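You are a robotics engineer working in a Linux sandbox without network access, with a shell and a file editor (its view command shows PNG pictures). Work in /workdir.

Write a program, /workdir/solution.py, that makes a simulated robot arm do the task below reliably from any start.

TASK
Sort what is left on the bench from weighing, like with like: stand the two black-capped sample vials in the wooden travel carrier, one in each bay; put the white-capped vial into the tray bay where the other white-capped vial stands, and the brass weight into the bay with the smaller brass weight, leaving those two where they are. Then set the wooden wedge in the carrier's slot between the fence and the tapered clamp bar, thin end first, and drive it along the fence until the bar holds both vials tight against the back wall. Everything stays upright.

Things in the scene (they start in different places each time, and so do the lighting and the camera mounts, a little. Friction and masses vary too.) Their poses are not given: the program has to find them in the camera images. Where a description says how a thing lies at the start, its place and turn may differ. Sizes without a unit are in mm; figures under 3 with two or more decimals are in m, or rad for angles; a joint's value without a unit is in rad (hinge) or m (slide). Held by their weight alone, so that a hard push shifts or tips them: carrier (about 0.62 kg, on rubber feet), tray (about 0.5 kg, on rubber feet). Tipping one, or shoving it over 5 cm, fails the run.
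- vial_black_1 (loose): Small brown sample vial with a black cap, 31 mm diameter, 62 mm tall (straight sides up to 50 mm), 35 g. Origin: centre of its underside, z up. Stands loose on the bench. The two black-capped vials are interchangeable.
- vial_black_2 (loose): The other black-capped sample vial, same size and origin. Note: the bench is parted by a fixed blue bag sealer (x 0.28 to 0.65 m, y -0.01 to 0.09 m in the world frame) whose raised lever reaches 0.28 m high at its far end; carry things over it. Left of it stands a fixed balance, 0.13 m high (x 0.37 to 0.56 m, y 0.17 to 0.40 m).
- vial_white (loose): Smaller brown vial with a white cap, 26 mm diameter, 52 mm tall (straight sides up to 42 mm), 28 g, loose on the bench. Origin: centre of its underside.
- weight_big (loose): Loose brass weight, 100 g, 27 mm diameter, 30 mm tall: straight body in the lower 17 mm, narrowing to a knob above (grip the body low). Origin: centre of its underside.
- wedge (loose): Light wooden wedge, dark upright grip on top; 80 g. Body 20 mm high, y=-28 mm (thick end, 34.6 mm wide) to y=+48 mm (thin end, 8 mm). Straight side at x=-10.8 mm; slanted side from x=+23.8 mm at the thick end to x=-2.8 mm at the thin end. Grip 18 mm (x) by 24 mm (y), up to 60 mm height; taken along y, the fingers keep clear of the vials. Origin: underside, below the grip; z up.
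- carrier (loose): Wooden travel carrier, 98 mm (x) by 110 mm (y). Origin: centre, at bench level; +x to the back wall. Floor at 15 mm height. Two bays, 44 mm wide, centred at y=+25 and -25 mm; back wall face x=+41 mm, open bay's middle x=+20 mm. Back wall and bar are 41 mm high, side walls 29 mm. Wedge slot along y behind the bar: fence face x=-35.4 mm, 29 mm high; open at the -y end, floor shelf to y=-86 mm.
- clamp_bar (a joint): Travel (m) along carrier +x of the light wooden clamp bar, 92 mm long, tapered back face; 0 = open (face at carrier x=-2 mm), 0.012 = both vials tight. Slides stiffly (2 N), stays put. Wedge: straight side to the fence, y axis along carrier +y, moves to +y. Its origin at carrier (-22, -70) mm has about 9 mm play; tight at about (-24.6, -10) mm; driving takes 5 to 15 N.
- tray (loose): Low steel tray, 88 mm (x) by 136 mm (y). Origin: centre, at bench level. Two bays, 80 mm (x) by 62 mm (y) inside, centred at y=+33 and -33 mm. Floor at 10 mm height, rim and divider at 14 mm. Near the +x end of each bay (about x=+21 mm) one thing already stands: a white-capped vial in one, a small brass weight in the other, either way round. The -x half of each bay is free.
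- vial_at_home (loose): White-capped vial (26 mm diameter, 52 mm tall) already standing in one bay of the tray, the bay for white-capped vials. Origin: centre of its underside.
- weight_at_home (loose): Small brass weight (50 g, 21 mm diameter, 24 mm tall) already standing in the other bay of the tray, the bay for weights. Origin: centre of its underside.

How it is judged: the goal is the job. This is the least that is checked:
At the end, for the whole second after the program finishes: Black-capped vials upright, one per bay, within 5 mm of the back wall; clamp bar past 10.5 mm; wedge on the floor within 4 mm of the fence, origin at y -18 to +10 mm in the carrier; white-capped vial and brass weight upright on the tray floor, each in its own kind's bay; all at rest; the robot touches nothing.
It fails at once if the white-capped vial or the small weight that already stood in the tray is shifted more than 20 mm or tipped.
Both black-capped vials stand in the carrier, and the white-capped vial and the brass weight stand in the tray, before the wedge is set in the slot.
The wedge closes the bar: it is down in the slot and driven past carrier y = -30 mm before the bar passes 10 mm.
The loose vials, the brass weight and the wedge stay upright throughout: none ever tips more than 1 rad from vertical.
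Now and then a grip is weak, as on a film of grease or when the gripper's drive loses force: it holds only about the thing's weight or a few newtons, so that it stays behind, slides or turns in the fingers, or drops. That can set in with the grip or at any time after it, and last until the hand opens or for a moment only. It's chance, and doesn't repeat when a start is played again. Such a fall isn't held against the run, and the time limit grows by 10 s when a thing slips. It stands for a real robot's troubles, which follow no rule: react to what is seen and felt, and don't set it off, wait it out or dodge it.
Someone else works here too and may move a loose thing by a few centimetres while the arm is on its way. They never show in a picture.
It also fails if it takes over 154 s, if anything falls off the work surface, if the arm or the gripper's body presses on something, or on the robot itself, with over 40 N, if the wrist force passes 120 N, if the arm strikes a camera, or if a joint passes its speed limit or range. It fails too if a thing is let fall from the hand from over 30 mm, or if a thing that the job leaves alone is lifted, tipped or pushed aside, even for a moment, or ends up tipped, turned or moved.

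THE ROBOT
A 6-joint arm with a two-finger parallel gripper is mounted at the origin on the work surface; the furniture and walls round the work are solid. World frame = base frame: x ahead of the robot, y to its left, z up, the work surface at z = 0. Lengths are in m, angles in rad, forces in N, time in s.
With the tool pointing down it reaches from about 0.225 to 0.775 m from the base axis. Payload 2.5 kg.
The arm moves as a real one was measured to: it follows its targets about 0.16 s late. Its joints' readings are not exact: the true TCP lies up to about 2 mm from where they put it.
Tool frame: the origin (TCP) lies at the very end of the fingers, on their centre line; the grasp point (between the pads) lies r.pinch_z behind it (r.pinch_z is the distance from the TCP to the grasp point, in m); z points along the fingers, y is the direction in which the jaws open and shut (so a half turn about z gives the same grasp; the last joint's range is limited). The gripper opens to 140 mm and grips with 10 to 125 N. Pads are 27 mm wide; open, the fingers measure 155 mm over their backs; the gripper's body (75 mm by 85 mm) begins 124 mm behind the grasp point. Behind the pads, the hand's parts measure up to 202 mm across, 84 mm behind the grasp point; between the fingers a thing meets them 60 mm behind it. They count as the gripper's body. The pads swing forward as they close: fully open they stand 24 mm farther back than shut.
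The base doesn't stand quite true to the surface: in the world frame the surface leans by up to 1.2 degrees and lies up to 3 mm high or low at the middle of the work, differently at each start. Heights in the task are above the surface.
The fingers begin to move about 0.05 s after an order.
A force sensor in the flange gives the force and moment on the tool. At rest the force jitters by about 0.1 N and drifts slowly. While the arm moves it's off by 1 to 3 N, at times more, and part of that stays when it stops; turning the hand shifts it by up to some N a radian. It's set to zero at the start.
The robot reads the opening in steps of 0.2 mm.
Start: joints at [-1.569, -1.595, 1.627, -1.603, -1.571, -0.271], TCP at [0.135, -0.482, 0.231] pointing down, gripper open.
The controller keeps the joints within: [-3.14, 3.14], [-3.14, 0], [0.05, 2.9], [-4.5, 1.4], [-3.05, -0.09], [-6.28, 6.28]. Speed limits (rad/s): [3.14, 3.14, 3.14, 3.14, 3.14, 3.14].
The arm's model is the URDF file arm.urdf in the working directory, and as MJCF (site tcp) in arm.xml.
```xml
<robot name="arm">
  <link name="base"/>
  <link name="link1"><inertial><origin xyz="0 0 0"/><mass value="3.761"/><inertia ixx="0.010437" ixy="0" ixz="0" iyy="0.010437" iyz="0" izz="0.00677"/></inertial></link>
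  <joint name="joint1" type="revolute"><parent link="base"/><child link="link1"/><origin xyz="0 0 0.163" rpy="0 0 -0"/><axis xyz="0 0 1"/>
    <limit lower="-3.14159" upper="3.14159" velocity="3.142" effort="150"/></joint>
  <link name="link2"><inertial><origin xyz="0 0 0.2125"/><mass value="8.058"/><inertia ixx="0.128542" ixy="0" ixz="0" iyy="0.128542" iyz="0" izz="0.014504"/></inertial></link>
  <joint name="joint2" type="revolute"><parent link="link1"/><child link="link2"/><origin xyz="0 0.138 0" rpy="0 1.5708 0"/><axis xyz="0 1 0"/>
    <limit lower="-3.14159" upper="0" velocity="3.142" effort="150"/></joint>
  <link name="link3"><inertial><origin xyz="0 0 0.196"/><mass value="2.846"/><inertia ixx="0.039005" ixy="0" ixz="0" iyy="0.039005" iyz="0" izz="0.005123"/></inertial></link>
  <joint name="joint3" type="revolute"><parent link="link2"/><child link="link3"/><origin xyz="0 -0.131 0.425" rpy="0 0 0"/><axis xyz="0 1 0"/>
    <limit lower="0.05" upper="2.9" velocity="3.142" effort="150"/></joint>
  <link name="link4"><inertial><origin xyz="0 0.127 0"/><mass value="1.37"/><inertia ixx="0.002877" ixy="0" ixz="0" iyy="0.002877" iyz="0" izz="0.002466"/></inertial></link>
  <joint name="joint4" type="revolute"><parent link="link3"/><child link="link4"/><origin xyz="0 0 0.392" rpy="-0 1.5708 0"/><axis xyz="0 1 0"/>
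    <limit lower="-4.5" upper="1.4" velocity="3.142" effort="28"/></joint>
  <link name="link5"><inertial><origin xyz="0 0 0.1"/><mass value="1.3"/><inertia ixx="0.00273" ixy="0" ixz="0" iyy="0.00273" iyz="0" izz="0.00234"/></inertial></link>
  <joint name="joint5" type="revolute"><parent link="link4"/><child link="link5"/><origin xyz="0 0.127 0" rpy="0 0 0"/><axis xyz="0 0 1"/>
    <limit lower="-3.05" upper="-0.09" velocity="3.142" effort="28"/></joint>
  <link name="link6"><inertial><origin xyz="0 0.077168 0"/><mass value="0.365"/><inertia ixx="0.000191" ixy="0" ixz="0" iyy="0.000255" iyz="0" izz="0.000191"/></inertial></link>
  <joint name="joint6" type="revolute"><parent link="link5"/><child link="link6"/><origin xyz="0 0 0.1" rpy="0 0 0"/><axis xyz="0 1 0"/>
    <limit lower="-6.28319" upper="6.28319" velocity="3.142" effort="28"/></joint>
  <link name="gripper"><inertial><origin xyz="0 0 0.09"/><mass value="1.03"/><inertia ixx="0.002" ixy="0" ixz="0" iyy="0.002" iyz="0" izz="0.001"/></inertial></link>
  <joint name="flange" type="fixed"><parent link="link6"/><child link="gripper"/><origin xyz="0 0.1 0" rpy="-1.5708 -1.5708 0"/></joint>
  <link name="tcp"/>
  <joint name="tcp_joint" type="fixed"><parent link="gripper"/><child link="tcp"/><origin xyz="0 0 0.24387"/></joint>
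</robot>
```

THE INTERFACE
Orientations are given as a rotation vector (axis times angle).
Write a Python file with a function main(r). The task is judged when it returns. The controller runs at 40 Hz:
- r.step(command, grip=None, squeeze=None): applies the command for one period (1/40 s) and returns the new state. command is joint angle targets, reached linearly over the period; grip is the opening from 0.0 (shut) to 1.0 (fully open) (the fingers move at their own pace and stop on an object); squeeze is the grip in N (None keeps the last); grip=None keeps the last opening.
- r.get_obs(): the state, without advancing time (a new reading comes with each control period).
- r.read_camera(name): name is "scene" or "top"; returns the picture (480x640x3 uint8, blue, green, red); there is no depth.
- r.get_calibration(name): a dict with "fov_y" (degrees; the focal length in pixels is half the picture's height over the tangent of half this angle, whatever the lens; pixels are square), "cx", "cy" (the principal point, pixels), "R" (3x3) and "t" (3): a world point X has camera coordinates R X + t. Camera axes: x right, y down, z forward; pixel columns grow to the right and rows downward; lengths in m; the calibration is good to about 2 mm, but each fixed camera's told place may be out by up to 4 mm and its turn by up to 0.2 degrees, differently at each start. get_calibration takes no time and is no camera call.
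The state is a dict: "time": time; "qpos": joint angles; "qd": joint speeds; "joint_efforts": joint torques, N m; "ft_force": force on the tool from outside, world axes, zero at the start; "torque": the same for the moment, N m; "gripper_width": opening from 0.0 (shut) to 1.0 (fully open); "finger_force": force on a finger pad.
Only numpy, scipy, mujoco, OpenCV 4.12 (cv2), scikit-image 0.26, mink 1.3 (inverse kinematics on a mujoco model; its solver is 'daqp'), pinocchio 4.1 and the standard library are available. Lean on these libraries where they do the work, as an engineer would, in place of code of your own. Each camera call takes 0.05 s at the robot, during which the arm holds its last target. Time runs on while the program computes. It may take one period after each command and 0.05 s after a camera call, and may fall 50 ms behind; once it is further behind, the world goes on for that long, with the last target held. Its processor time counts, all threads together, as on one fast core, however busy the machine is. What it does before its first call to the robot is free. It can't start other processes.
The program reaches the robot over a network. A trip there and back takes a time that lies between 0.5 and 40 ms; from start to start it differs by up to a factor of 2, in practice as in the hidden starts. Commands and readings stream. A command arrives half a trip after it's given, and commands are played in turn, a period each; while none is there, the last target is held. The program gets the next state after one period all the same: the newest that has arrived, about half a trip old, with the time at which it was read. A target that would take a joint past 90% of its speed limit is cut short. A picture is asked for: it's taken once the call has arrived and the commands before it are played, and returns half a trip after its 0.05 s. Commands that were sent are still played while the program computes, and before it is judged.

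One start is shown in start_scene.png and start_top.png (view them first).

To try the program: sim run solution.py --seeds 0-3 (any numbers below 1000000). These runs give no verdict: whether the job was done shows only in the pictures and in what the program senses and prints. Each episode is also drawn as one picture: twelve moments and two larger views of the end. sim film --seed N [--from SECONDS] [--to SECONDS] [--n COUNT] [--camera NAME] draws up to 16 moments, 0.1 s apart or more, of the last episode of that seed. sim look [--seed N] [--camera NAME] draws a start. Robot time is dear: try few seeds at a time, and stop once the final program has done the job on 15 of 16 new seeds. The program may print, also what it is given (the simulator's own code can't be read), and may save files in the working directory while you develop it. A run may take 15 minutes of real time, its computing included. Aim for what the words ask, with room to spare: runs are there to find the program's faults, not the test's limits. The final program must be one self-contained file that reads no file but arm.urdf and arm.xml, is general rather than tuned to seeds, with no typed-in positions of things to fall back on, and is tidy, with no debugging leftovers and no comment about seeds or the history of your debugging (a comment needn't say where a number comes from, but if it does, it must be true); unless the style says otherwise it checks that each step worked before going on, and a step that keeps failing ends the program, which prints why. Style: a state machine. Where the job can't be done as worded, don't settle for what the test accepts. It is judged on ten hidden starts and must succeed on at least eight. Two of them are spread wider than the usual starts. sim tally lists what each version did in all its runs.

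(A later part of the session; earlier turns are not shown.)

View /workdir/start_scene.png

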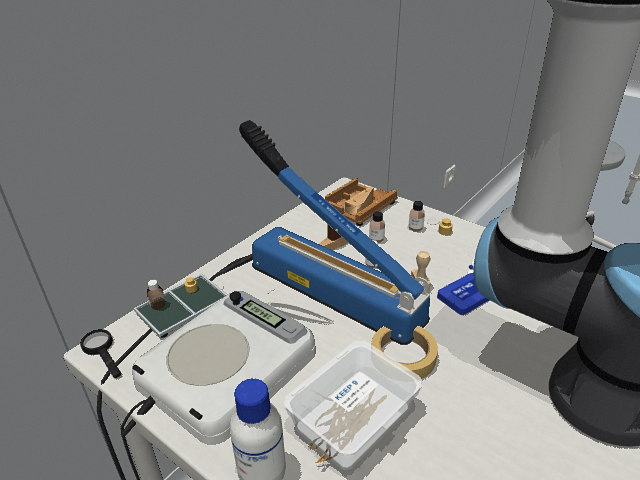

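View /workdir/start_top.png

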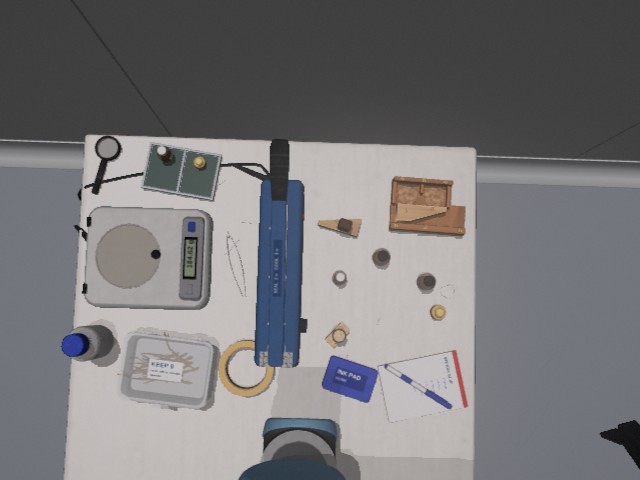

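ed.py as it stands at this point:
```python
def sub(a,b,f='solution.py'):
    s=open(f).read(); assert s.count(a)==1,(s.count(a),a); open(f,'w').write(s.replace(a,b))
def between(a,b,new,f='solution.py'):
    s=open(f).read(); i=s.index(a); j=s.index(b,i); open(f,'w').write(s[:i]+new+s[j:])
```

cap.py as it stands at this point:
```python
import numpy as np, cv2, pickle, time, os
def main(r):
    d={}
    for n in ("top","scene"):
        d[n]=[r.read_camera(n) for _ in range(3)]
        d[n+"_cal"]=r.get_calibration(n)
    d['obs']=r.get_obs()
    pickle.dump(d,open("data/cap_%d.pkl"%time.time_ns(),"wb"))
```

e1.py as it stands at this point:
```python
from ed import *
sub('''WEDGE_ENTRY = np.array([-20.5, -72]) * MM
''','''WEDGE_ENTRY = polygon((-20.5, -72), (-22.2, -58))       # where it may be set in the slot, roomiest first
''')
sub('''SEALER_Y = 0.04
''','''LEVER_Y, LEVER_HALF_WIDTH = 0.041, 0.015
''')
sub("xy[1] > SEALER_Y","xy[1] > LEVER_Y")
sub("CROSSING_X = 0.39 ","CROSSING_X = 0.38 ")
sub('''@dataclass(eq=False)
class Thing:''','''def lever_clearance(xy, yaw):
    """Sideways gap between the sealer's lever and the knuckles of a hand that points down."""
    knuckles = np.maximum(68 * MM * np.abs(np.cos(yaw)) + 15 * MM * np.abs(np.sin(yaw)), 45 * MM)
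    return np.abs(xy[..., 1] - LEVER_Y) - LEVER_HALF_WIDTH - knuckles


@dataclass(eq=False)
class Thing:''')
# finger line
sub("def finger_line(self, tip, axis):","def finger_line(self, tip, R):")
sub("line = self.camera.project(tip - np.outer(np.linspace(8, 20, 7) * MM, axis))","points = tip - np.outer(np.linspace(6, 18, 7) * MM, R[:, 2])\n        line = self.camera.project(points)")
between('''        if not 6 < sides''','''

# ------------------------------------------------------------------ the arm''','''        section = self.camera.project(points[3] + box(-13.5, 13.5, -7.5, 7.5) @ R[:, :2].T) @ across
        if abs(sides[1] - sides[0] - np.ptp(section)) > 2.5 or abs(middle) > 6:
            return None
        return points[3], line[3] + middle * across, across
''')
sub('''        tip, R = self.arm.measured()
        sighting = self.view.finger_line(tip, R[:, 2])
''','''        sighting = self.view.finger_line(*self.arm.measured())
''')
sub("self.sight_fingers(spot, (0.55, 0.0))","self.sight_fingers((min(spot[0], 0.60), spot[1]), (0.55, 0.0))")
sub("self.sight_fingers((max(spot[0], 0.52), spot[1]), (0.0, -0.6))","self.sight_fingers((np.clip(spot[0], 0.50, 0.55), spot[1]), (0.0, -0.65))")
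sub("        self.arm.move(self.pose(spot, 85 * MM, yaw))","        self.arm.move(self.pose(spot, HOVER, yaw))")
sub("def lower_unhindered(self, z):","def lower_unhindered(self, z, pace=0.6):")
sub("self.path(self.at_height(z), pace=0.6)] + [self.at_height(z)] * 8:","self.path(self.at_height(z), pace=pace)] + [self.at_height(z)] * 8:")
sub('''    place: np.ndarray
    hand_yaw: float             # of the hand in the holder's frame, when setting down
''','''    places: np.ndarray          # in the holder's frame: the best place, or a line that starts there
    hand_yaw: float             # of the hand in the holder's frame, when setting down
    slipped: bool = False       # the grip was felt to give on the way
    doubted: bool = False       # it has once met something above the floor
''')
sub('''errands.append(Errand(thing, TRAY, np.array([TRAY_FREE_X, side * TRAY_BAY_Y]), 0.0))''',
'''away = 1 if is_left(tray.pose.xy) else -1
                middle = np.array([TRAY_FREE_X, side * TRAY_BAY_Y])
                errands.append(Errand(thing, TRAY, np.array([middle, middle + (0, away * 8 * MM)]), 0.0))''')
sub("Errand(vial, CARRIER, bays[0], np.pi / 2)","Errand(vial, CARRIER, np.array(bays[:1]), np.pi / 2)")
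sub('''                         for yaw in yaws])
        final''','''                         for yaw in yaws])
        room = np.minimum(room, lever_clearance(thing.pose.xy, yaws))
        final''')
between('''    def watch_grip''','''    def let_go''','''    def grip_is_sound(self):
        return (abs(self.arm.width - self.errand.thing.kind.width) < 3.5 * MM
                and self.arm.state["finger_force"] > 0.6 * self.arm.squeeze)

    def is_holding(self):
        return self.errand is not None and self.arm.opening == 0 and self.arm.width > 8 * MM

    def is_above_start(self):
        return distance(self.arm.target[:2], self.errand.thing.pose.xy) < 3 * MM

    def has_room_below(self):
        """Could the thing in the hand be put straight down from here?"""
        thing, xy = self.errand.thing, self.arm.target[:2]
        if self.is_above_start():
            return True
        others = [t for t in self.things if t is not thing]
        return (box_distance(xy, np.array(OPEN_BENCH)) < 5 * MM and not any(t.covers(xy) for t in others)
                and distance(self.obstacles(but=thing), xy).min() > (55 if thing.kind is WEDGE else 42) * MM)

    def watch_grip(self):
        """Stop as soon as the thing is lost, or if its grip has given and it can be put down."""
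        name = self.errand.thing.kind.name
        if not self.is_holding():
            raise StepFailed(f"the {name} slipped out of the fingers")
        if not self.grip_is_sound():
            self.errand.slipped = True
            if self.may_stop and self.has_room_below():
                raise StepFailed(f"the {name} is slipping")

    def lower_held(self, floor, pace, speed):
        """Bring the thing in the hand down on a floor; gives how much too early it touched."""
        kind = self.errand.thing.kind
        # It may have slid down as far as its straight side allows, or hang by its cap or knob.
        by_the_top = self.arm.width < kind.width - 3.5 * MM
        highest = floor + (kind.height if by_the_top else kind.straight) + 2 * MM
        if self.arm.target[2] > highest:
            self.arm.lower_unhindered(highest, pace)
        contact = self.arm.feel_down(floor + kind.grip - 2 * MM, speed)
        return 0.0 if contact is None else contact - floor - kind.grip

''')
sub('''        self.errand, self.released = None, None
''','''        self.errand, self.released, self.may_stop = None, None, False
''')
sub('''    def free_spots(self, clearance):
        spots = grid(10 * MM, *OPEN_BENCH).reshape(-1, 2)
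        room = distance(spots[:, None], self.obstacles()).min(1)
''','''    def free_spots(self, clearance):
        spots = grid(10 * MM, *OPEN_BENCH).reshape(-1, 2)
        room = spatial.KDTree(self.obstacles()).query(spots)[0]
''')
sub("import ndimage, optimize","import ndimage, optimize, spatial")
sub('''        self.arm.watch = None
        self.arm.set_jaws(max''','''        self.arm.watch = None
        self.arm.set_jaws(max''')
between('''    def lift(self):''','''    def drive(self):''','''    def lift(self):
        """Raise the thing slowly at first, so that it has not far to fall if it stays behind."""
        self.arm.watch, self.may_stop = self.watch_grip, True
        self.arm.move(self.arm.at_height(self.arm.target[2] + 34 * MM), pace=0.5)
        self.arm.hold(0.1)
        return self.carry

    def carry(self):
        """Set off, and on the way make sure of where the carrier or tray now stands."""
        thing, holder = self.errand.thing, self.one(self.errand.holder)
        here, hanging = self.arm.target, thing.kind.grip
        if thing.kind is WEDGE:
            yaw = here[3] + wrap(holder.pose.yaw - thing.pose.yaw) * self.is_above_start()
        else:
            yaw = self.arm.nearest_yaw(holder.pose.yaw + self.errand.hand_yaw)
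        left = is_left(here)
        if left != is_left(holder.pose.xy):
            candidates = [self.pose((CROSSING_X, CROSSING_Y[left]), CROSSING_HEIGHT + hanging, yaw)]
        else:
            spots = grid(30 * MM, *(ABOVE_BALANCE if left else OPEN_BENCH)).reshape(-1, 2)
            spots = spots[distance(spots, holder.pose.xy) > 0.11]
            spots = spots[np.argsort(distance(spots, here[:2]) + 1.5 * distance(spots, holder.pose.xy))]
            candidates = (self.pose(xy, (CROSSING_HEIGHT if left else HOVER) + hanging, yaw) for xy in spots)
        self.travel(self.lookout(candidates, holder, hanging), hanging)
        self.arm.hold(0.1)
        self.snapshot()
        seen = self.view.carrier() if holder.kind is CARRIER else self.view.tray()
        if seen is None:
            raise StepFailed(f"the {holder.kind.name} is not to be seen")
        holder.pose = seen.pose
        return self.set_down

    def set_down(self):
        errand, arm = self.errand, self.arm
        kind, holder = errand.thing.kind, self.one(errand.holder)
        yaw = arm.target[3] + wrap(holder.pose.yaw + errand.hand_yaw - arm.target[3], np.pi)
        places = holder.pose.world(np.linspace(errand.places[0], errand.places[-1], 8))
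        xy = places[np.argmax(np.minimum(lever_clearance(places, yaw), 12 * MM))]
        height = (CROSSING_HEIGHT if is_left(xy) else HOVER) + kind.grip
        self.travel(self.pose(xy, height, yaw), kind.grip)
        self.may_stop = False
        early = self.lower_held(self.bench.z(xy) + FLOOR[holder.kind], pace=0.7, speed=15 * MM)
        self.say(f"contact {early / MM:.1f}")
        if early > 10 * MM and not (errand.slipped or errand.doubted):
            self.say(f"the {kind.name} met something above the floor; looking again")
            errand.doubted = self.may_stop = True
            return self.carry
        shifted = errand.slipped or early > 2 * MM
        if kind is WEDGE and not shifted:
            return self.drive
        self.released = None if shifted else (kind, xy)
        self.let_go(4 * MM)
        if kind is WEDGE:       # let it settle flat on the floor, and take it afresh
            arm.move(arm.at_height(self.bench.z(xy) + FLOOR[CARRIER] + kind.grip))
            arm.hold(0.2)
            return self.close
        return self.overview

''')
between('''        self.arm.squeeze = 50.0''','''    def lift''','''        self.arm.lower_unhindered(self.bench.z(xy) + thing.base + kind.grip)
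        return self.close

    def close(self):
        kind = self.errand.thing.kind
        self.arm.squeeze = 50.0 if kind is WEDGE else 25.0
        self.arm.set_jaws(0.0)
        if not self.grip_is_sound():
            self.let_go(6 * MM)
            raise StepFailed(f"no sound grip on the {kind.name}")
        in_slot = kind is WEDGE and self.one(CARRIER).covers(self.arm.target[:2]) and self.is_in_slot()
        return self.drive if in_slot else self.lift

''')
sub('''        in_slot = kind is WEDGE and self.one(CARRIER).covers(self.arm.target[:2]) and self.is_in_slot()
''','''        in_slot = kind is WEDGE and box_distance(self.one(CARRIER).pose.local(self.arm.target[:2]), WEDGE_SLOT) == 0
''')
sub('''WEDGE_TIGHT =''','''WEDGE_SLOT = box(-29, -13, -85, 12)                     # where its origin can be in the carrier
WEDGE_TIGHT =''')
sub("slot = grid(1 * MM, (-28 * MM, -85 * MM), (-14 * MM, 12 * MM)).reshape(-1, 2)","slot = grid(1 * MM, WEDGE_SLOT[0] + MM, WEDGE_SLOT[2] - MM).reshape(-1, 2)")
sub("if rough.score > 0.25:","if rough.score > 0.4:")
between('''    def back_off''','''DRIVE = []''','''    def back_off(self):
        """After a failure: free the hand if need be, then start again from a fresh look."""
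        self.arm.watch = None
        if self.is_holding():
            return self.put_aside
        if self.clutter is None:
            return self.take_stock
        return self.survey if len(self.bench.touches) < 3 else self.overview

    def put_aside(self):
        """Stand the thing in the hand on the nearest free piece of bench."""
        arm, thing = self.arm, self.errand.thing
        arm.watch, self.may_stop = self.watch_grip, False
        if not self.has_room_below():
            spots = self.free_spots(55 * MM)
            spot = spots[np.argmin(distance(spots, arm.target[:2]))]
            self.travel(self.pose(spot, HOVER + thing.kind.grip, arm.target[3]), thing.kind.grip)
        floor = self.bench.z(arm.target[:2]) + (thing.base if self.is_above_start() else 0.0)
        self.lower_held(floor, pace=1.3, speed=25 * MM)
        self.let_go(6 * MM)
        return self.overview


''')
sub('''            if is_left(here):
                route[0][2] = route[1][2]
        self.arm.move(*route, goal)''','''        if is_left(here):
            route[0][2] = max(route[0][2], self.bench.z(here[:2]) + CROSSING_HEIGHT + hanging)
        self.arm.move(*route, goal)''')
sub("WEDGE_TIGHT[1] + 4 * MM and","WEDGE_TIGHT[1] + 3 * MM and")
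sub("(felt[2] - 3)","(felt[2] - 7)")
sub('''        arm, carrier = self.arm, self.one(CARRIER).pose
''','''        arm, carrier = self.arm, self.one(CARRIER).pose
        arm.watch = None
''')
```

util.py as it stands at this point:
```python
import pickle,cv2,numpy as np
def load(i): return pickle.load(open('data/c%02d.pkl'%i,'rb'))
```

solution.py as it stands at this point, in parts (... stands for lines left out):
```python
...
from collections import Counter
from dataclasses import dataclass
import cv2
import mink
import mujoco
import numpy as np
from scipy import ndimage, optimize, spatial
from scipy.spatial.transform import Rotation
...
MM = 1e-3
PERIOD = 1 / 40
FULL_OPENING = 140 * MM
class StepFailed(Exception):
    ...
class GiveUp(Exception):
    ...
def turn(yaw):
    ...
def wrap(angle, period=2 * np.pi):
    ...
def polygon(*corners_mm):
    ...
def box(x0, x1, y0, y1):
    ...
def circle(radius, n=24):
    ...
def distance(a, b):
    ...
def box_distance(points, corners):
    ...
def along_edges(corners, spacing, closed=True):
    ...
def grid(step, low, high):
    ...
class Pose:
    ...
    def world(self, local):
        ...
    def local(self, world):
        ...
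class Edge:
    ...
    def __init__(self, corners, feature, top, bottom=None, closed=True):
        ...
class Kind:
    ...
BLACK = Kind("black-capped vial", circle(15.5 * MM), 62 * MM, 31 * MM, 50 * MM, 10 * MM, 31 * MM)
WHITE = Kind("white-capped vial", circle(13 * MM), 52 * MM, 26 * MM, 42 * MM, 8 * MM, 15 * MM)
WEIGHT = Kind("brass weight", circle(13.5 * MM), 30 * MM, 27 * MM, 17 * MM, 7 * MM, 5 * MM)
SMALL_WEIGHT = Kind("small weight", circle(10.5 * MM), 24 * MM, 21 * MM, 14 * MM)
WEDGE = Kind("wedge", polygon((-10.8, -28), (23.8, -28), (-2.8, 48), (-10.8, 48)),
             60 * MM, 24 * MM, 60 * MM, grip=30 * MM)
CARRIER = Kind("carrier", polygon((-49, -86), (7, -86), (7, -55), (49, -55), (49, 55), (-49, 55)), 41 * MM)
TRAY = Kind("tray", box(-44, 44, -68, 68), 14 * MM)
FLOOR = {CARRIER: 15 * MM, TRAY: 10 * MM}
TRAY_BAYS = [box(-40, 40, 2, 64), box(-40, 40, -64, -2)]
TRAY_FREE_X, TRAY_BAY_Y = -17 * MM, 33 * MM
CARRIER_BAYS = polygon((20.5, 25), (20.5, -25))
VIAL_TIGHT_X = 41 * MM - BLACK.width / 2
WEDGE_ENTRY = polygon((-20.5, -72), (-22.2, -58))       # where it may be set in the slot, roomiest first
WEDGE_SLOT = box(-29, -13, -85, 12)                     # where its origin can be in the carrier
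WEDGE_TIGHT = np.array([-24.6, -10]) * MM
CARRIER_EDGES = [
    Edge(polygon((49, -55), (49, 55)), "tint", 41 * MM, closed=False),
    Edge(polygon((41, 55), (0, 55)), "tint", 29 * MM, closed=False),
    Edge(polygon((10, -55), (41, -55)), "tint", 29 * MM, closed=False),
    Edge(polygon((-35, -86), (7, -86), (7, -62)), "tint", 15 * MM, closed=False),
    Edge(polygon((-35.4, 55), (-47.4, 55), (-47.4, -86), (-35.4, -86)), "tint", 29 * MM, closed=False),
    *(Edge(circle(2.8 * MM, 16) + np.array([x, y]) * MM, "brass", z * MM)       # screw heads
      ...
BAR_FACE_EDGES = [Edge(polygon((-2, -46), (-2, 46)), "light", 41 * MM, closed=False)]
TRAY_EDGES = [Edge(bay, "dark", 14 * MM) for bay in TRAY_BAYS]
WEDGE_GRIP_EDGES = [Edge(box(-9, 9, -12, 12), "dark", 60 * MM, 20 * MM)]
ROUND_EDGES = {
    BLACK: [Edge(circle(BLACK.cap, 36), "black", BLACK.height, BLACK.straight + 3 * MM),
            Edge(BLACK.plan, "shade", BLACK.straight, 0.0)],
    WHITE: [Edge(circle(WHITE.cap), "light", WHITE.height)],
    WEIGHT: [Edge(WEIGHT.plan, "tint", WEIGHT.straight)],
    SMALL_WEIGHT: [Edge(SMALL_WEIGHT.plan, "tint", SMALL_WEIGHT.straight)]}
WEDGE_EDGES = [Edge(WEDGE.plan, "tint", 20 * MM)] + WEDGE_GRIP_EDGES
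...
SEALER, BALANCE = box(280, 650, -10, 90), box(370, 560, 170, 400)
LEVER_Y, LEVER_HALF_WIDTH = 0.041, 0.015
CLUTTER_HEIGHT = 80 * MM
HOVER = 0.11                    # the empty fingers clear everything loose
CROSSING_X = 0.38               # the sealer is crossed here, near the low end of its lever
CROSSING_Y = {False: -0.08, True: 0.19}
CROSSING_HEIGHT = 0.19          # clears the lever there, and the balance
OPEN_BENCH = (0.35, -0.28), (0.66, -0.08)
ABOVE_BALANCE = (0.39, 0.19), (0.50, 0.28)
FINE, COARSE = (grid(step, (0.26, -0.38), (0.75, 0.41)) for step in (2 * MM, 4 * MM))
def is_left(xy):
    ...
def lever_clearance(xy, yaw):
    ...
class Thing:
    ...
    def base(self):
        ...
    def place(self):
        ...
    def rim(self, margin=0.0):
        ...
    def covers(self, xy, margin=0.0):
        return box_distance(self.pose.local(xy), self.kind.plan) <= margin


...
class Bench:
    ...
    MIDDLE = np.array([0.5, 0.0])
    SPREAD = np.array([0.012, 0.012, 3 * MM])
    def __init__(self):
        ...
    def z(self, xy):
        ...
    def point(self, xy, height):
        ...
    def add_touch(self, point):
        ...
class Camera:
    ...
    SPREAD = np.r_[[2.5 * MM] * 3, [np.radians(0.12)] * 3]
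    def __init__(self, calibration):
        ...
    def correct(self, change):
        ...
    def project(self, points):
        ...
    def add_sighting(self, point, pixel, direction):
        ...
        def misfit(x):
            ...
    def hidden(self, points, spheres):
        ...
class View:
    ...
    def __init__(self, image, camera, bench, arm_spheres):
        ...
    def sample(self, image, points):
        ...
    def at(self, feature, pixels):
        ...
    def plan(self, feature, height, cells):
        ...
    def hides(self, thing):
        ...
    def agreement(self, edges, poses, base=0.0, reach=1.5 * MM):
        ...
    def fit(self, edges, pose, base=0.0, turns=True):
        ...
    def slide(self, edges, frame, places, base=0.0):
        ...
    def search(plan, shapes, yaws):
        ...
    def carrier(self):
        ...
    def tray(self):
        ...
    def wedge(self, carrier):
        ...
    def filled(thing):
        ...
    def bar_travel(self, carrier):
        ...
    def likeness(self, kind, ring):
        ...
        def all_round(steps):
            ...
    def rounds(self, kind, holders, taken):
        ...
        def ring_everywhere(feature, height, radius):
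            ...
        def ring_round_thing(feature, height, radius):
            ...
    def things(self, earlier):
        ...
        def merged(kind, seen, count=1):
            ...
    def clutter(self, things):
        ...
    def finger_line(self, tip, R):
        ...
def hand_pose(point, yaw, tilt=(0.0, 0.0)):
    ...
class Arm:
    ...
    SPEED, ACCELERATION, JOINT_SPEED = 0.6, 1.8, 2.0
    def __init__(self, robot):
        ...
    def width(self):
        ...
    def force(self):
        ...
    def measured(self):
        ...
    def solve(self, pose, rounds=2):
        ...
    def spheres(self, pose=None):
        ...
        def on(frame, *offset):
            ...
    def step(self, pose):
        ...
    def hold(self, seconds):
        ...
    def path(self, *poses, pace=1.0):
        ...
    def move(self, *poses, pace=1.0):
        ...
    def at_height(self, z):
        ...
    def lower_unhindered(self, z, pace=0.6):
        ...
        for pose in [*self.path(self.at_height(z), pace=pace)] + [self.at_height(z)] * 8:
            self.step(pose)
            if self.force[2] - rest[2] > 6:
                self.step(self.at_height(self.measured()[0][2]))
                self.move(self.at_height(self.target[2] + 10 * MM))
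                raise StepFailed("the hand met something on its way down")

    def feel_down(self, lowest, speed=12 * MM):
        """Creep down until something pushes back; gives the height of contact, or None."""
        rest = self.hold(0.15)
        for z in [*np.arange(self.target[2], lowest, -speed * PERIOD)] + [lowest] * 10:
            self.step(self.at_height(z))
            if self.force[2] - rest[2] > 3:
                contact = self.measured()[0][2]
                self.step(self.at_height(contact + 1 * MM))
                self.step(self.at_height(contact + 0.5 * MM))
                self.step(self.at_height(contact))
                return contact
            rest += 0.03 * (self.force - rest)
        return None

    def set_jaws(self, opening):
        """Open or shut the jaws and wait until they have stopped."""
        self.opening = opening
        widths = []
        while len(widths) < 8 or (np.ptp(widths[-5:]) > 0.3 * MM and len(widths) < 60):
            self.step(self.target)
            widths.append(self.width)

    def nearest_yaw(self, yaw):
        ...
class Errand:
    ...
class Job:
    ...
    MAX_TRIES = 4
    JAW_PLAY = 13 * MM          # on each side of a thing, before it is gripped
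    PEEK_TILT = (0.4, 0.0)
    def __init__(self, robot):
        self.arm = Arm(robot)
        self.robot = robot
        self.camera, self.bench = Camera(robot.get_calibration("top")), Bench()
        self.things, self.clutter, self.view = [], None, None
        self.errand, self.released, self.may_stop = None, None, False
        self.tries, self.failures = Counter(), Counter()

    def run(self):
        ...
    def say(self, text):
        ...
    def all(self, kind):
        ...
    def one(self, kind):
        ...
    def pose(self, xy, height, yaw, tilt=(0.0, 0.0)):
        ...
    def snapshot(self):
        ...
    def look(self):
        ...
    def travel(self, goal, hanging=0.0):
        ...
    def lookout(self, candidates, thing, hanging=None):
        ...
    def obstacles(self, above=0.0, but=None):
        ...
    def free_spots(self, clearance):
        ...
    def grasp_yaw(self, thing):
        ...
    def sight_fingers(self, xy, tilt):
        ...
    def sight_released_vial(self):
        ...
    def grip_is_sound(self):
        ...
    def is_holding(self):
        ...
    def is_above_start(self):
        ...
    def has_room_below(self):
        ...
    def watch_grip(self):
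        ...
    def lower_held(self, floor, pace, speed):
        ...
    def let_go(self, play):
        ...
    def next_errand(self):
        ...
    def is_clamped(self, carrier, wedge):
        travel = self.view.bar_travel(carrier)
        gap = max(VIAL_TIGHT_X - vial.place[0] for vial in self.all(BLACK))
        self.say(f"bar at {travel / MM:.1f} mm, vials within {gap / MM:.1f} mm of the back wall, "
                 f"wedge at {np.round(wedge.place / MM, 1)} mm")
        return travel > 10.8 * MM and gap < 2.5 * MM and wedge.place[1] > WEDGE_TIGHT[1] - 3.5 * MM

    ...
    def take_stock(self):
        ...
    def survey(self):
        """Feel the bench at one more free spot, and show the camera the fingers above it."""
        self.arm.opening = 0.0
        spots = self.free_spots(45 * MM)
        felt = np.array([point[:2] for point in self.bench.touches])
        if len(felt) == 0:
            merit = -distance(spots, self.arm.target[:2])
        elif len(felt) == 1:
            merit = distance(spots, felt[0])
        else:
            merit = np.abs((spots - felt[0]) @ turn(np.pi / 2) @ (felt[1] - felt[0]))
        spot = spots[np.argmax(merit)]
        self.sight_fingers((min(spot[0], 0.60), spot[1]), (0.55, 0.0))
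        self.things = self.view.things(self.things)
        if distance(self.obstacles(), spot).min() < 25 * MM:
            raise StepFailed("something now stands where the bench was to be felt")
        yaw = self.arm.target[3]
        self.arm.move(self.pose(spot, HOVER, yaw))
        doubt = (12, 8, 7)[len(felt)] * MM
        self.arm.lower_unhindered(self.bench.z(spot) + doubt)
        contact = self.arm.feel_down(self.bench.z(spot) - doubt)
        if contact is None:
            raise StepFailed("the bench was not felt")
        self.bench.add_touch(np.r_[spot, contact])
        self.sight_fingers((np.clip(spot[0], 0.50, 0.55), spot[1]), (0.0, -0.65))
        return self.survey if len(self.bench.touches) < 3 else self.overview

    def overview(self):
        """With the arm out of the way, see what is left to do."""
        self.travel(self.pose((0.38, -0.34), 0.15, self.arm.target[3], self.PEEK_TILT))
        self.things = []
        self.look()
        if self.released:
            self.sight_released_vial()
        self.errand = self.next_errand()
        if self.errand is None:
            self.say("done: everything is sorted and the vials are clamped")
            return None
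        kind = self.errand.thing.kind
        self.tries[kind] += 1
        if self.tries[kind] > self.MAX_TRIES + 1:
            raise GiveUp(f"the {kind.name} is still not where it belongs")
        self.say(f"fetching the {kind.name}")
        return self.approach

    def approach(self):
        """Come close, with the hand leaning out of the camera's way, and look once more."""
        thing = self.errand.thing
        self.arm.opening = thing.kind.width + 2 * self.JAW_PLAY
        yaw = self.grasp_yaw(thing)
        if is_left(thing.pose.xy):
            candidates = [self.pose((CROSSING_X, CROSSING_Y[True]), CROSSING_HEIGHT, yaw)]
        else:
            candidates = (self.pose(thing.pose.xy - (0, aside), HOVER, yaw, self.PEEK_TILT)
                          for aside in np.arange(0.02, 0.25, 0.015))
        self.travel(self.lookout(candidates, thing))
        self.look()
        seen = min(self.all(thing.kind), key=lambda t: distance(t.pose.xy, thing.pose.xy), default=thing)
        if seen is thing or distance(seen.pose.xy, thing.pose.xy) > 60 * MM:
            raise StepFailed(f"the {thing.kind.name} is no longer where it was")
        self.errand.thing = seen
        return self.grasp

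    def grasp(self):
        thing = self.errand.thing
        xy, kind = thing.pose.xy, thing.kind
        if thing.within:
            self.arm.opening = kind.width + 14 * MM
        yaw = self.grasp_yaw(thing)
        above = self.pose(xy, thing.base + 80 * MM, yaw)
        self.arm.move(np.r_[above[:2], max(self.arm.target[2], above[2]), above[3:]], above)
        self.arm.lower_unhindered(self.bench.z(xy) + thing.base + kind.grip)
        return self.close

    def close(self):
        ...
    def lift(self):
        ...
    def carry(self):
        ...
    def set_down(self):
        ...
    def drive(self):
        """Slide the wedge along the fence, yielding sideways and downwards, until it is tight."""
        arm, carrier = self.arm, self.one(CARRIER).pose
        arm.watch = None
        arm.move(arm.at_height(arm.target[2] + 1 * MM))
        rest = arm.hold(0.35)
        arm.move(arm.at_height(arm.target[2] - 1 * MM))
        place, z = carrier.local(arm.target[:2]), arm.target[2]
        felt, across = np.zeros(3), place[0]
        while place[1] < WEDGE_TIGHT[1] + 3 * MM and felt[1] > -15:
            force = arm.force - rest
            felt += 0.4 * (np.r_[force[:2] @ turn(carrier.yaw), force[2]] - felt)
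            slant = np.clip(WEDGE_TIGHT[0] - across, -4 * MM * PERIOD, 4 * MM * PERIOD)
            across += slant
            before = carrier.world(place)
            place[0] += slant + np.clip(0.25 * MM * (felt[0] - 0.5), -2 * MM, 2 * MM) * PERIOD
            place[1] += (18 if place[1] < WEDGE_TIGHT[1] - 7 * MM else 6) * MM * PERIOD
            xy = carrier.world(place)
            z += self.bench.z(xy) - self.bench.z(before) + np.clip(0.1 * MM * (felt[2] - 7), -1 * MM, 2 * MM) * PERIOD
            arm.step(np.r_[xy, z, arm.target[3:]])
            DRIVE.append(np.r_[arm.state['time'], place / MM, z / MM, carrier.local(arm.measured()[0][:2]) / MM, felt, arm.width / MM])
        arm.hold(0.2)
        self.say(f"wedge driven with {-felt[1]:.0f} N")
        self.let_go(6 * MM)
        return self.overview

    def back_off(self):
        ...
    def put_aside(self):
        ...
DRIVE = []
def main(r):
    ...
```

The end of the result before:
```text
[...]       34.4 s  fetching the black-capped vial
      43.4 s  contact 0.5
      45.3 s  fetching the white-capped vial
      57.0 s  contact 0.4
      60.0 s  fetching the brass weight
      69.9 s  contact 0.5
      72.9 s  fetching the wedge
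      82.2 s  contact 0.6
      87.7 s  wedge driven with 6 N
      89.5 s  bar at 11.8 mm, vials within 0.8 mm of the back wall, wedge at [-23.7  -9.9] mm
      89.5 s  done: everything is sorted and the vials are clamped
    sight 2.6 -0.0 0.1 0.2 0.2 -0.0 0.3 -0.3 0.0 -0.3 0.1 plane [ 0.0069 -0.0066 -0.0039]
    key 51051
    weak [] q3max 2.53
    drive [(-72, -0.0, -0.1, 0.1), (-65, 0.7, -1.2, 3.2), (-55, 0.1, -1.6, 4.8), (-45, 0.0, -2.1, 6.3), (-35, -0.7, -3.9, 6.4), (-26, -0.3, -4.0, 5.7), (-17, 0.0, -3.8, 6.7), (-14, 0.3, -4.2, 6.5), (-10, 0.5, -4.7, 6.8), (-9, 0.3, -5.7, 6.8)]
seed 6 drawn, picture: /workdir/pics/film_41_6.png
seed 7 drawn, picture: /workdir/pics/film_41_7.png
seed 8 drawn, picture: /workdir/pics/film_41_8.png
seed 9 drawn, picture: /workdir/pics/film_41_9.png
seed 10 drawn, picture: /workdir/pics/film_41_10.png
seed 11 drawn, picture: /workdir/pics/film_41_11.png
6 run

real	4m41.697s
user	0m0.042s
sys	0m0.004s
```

```bash
cd /workdir; cat > e1.py <<'E'
from ed import *
sub('''        return box_distance(self.pose.local(xy), self.kind.plan) <= margin
''','''        """Do some points lie on it, or within a margin of it?"""
        outline = self.kind.plan.astype(np.float32) / MM
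        depths = [cv2.pointPolygonTest(outline, tuple(p), True) for p in self.pose.local(xy).reshape(-1, 2) / MM]
        return np.reshape(depths, np.shape(xy)[:-1]) * MM >= -margin
''')
between('''        rest = self.hold(0.15)
        for z in''','''    def set_jaws''','''        rest, rests_left = self.hold(0.15), 10
        while rests_left:
            z = max(self.target[2] - speed * PERIOD, lowest)
            rests_left -= z == lowest
            self.step(self.at_height(z))
            if self.force[2] - rest[2] > 3:
                # The arm lags behind: ease off at once, and see that the push was real.
                contact, pushes = self.measured()[0][2], []
                for relief in (1 * MM, 0.5 * MM, 0.0):
                    self.step(self.at_height(contact + relief))
                    pushes.append(self.force[2] - rest[2])
                if max(pushes) > 5:
                    return contact
            rest += 0.03 * (self.force - rest)
        return None

''')
sub("def feel_down(self, lowest, speed=12 * MM):","def feel_down(self, lowest, speed):")
sub("self.arm.feel_down(self.bench.z(spot) - doubt)","self.arm.feel_down(self.bench.z(spot) - doubt - 2 * MM, speed=10 * MM)")
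sub("pace=0.7, speed=15 * MM","pace=0.7, speed=14 * MM")
sub("spots = self.free_spots(45 * MM)","spots = self.free_spots(52 * MM)")
sub("(0.38, -0.34), 0.15","(0.38, -0.36), 0.15")
sub('''        self.say(f"contact {early / MM:.1f}")\n''','')
sub('''            DRIVE.append(np.r_[arm.state['time'], place / MM, z / MM, carrier.local(arm.measured()[0][:2]) / MM, felt, arm.width / MM])\n''','')
sub('''DRIVE = []


''','')
between('''        seen = min(self.all(thing.kind)''','''        return self.grasp''','''        reach = (10 if thing.within else 60) * MM
        seen = [t for t in self.all(thing.kind) if t is not thing and t.base == thing.base
                and distance(t.pose.xy, thing.pose.xy) < reach]
        if not seen:
            raise StepFailed(f"the {thing.kind.name} is no longer where it was")
        self.errand.thing = min(seen, key=lambda t: distance(t.pose.xy, thing.pose.xy))
''')
sub('''        above = self.pose(xy, thing.base + 80 * MM, yaw)
        self.arm.move(np.r_[above[:2], max(self.arm.target[2], above[2]), above[3:]], above)
''','''        if kind is WEDGE:
            self.errand.hand_yaw = yaw - thing.pose.yaw
        self.arm.move(hand_pose([*xy, self.arm.target[2]], yaw), self.pose(xy, thing.base + 80 * MM, yaw))
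''')
sub("yaw = here[3] + wrap(holder.pose.yaw - thing.pose.yaw) * self.is_above_start()","yaw = here[3] + wrap(holder.pose.yaw + self.errand.hand_yaw - here[3])")
between('''        arm.move(arm.at_height(arm.target[2] + 1 * MM))
        rest''','''        self.say(f"wedge driven''','''        arm.move(arm.at_height(arm.target[2] + 1 * MM))
        rest = arm.hold(0.35)
        arm.move(arm.at_height(arm.target[2] - 1 * MM))
        # Pressing down keeps the carrier from sliding away before the bar is tight.
        self.drives += 1
        wanted = np.array([0.5, 0.0, 7.0 if self.drives == 1 else 14.0])
        yielding = np.array([0.25, 0.0, 0.1]) * MM      # m/s for each newton too many
        x, y = carrier.local(arm.target[:2])
        height = arm.target[2] - self.bench.z(arm.target[:2])
        felt, give = np.zeros(3), np.zeros(3)
        while y < WEDGE_TIGHT[1] + 3 * MM and felt[1] > -18:
            force = arm.force - rest
            felt += 0.4 * (np.r_[force[:2] @ turn(carrier.yaw), force[2]] - felt)
            give = np.clip(give + yielding * (felt - wanted) * PERIOD, -2.5 * MM, 2.5 * MM)
            x += np.clip(WEDGE_TIGHT[0] - x, -4 * MM * PERIOD, 4 * MM * PERIOD)
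            y += (18 if y < WEDGE_TIGHT[1] - 7 * MM else 6) * MM * PERIOD
            arm.step(self.pose(carrier.world((x + give[0], y)), height + give[2], arm.target[3]))
        arm.hold(0.2)
''')
sub("self.tries, self.failures = Counter(), Counter()","self.tries, self.failures, self.drives = Counter(), Counter(), 0")
sub('''        return travel > 10.8 * MM and gap < 2.5 * MM and wedge.place[1] > WEDGE_TIGHT[1] - 3.5 * MM''','''        off_fence, beyond = wedge.place - WEDGE_TIGHT
        return travel > 10.8 * MM and gap < 2.5 * MM and off_fence < 3 * MM and beyond > -3.5 * MM''')
sub('''f"bar at {travel / MM:.1f} mm, vials within {gap / MM:.1f} mm of the back wall, "''','''f"bar at {travel / MM:.1f} mm, vials {max(gap, 0) / MM:.1f} mm off the back wall, "''')
E
python3 e1.py; sed -i '/D=np.array(DRIVE)/d; /if len(D)/d' dbg_tail.py
sed -i 's/range(3)/range(1)/' cap.py; sim run cap.py --seeds 100-147 | tail -1; python3 -c "
import glob,os
for i,f in enumerate(sorted(glob.glob('data/cap_*'))): os.rename(f,'data/c%02d.pkl'%(24+i))"
cat > t5.py <<'E'
from solution import *
from util import load
far=np.array([[5.,5,0,.01]]);P={};ims=[]
for i in range(72):
    d=load(i); v=View(d['top'][0],Camera(d['top_cal']),Bench(),far);T=v.things([])
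    s=' '.join(k.name[:2]+':'+','.join('%.2f'%p.pose.score for p in v.rounds(k,T[:2],tk)) for k,tk in ((BLACK,T[1:3]),(WHITE,[T[0],T[2]]),(WEIGHT,[T[0],T[2],T[3]])))
    ok=len(T)==9 and sum(t.within is not None for t in T)==2
    b=v.bar_travel(T[0])*1e3
    if i>=24 or not ok: print(i,'OK' if ok else 'BAD','%.2f %.2f %.2f %.2f bar %.1f'%(*[t.pose.score for t in T[:4]],b),s)
    for t in T:
        if not t.within: P.setdefault((t.kind.name,is_left(t.pose.xy)),[]).append(np.r_[t.pose.xy*1e3,np.degrees(t.pose.yaw)])
    im=cv2.resize(d['top'][0],None,fx=1,fy=1)
    for t in T: cv2.polylines(im,[(v.camera.project(v.bench.point(t.pose.world(t.kind.plan),t.base+min(t.kind.straight,.02 if t.kind is WEDGE else 1) or .015))*16).astype(np.int32)],True,{BLACK:(0,0,255),WHITE:(255,0,0)}.get(t.kind,(0,255,0)),1,cv2.LINE_AA,4)
    ims.append(im[125:345,130:500])
for k,p in P.items(): print(k,np.min(p,0).round(),np.max(p,0).round())
ims=ims[24:]+ims[:2]
cv2.imwrite('z.png',np.vstack([np.hstack(ims[i:i+5]) for i in range(0,50,5)]))
E
python3 t5.py
```

View /workdir/z.png

```text
48 run
24 OK 0.97 0.81 0.81 0.36 bar 0.2 bl:0.43,0.42,0.12 wh:0.54,0.44 br:0.36
25 OK 0.95 0.82 0.85 0.43 bar -0.2 bl:0.72,0.69 wh:0.65,0.45 br:0.48
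26 OK 0.87 0.64 0.75 0.33 bar 0.0 bl:0.29,0.28 wh:0.36,0.24 br:0.34
27 OK 0.94 0.82 0.84 0.42 bar 0.4 bl:0.69,0.65 wh:0.66,0.44 br:0.49
28 OK 0.96 0.80 0.83 0.35 bar 1.6 bl:0.75,0.70 wh:0.61,0.38 br:0.46
29 OK 0.94 0.82 0.87 0.41 bar -0.2 bl:0.99,0.98 wh:0.46,0.15 br:0.46
30 OK 0.93 0.83 0.84 0.40 bar 0.2 bl:0.76,0.73 wh:0.62,0.40 br:0.48
31 OK 0.97 0.81 0.88 0.40 bar 1.2 bl:0.91,0.78 wh:0.60,0.54 br:0.50
32 OK 0.99 0.81 0.86 0.35 bar 0.8 bl:0.69,0.61 wh:0.78,0.54 br:0.46
33 OK 0.99 0.83 0.90 0.40 bar 1.4 bl:0.72,0.65 wh:0.58,0.54 br:0.45
34 OK 0.96 0.82 0.89 0.41 bar 0.0 bl:0.74,0.72 wh:0.68,0.45 br:0.46
35 OK 0.98 0.80 0.93 0.42 bar 0.2 bl:0.82,0.82 wh:0.53,0.49 br:0.43
36 OK 0.97 0.82 0.84 0.36 bar 0.8 bl:0.90,0.73 wh:0.66,0.66 br:0.47
37 OK 0.95 0.81 0.79 0.38 bar 0.8 bl:0.63,0.51 wh:0.55,0.37 br:0.42
38 OK 0.94 0.81 0.85 0.41 bar 0.0 bl:0.90,0.70 wh:0.65,0.37,0.14 br:0.52
39 OK 0.99 0.80 0.88 0.43 bar 0.2 bl:0.87,0.63 wh:0.71,0.52 br:0.53
40 OK 0.91 0.75 0.81 0.38 bar 0.2 bl:0.46,0.30 wh:0.57,0.35 br:0.42
41 OK 0.99 0.85 0.85 0.43 bar 1.0 bl:0.83,0.67 wh:0.89,0.45 br:0.49
42 OK 0.99 0.77 0.87 0.39 bar 1.2 bl:1.12,0.84 wh:0.60,0.55 br:0.46
43 OK 0.96 0.81 0.87 0.34 bar 1.8 bl:0.77,0.69 wh:0.45,0.30 br:0.45
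44 OK 0.97 0.80 0.87 0.42 bar 0.6 bl:0.67,0.67 wh:0.61,0.54 br:0.52
45 OK 0.94 0.79 0.82 0.38 bar -0.6 bl:0.48,0.40 wh:0.52,0.50 br:0.38
46 OK 0.92 0.79 0.81 0.35 bar 1.2 bl:0.31,0.31 wh:0.53,0.40 br:0.35
47 OK 0.99 0.81 0.93 0.36 bar 1.4 bl:0.74,0.60 wh:0.61,0.58 br:0.45
48 OK 0.99 0.81 0.83 0.41 bar 0.6 bl:0.73,0.65 wh:0.65,0.63 br:0.47
49 OK 0.94 0.69 0.79 0.36 bar -0.6 bl:0.39,0.33 wh:0.49,0.39 br:0.36
50 OK 0.98 0.82 0.89 0.42 bar -0.6 bl:0.80,0.63,0.18 wh:0.59,0.58 br:0.47
51 OK 0.97 0.80 0.86 0.40 bar -0.8 bl:0.66,0.58 wh:0.60,0.49 br:0.42
52 OK 0.97 0.81 0.84 0.42 bar 0.2 bl:0.64,0.52 wh:0.89,0.40 br:0.47
53 OK 0.98 0.82 0.81 0.42 bar -0.2 bl:0.78,0.74 wh:0.79,0.38 br:0.45
54 OK 0.96 0.83 0.85 0.41 bar -0.6 bl:0.69,0.57 wh:0.78,0.39 br:0.47
55 OK 0.95 0.78 0.85 0.40 bar 1.4 bl:0.87,0.75 wh:0.56,0.26 br:0.47
56 OK 0.94 0.80 0.88 0.38 bar 0.6 bl:0.66,0.53 wh:0.53,0.36 br:0.44
57 OK 0.98 0.81 0.85 0.39 bar 0.6 bl:0.75,0.75 wh:0.86,0.29 br:0.46
58 OK 0.99 0.83 0.86 0.42 bar 0.2 bl:0.81,0.44 wh:0.68,0.58,0.18 br:0.29
59 OK 0.98 0.81 0.90 0.33 bar 0.4 bl:0.57,0.56,0.11 wh:0.60,0.58 br:0.39
60 OK 0.98 0.84 0.85 0.40 bar 0.8 bl:0.82,0.22 wh:0.60,0.45 br:0.51
61 OK 0.92 0.77 0.81 0.40 bar 0.6 bl:0.82,0.64 wh:0.64,0.52 br:0.50
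62 OK 0.93 0.79 0.80 0.36 bar 0.8 bl:0.29,0.27,0.20 wh:0.52,0.52 br:0.33
63 OK 0.96 0.79 0.84 0.37 bar 1.2 bl:0.72,0.58 wh:0.75,0.60 br:0.45
64 OK 1.00 0.80 0.88 0.40 bar 1.6 bl:0.87,0.81 wh:0.59,0.50 br:0.47
65 OK 0.98 0.77 0.86 0.34 bar 1.2 bl:0.75,0.64 wh:0.54,0.41 br:0.44
66 OK 0.91 0.80 0.92 0.37 bar 0.6 bl:0.57,0.44 wh:0.54,0.46 br:0.38
67 OK 0.96 0.79 0.81 0.38 bar -0.2 bl:0.48,0.44 wh:0.67,0.60 br:0.42
68 OK 0.98 0.81 0.85 0.40 bar 1.4 bl:0.90,0.70 wh:0.57,0.36 br:0.48
69 OK 0.94 0.79 0.80 0.35 bar -0.2 bl:0.48,0.41 wh:0.58,0.37 br:0.38
70 OK 0.95 0.81 0.80 0.34 bar -0.2 bl:0.62,0.42,0.12 wh:0.54,0.38 br:0.31
71 OK 0.95 0.83 0.86 0.43 bar -0.2 bl:0.64,0.59,0.11 wh:0.78,0.43 br:0.43
('carrier', False) [ 514. -238.  -11.] [642. -81.  11.]
('tray', True) [621. 187. -11.] [651. 254.  11.]
('wedge', False) [ 356. -292.  -51.] [580. -71.  52.]
('brass weight', False) [ 356. -297.    0.] [596. -45.   0.]
('white-capped vial', False) [ 352. -297.    0.] [571. -39.   0.]
('black-capped vial', False) [ 354. -294.    0.] [611. -45.   0.]
('carrier', True) [622. 201. -10.] [643. 274.  10.]
('tray', False) [ 544. -247.  -11.] [646. -91.  12.]
```

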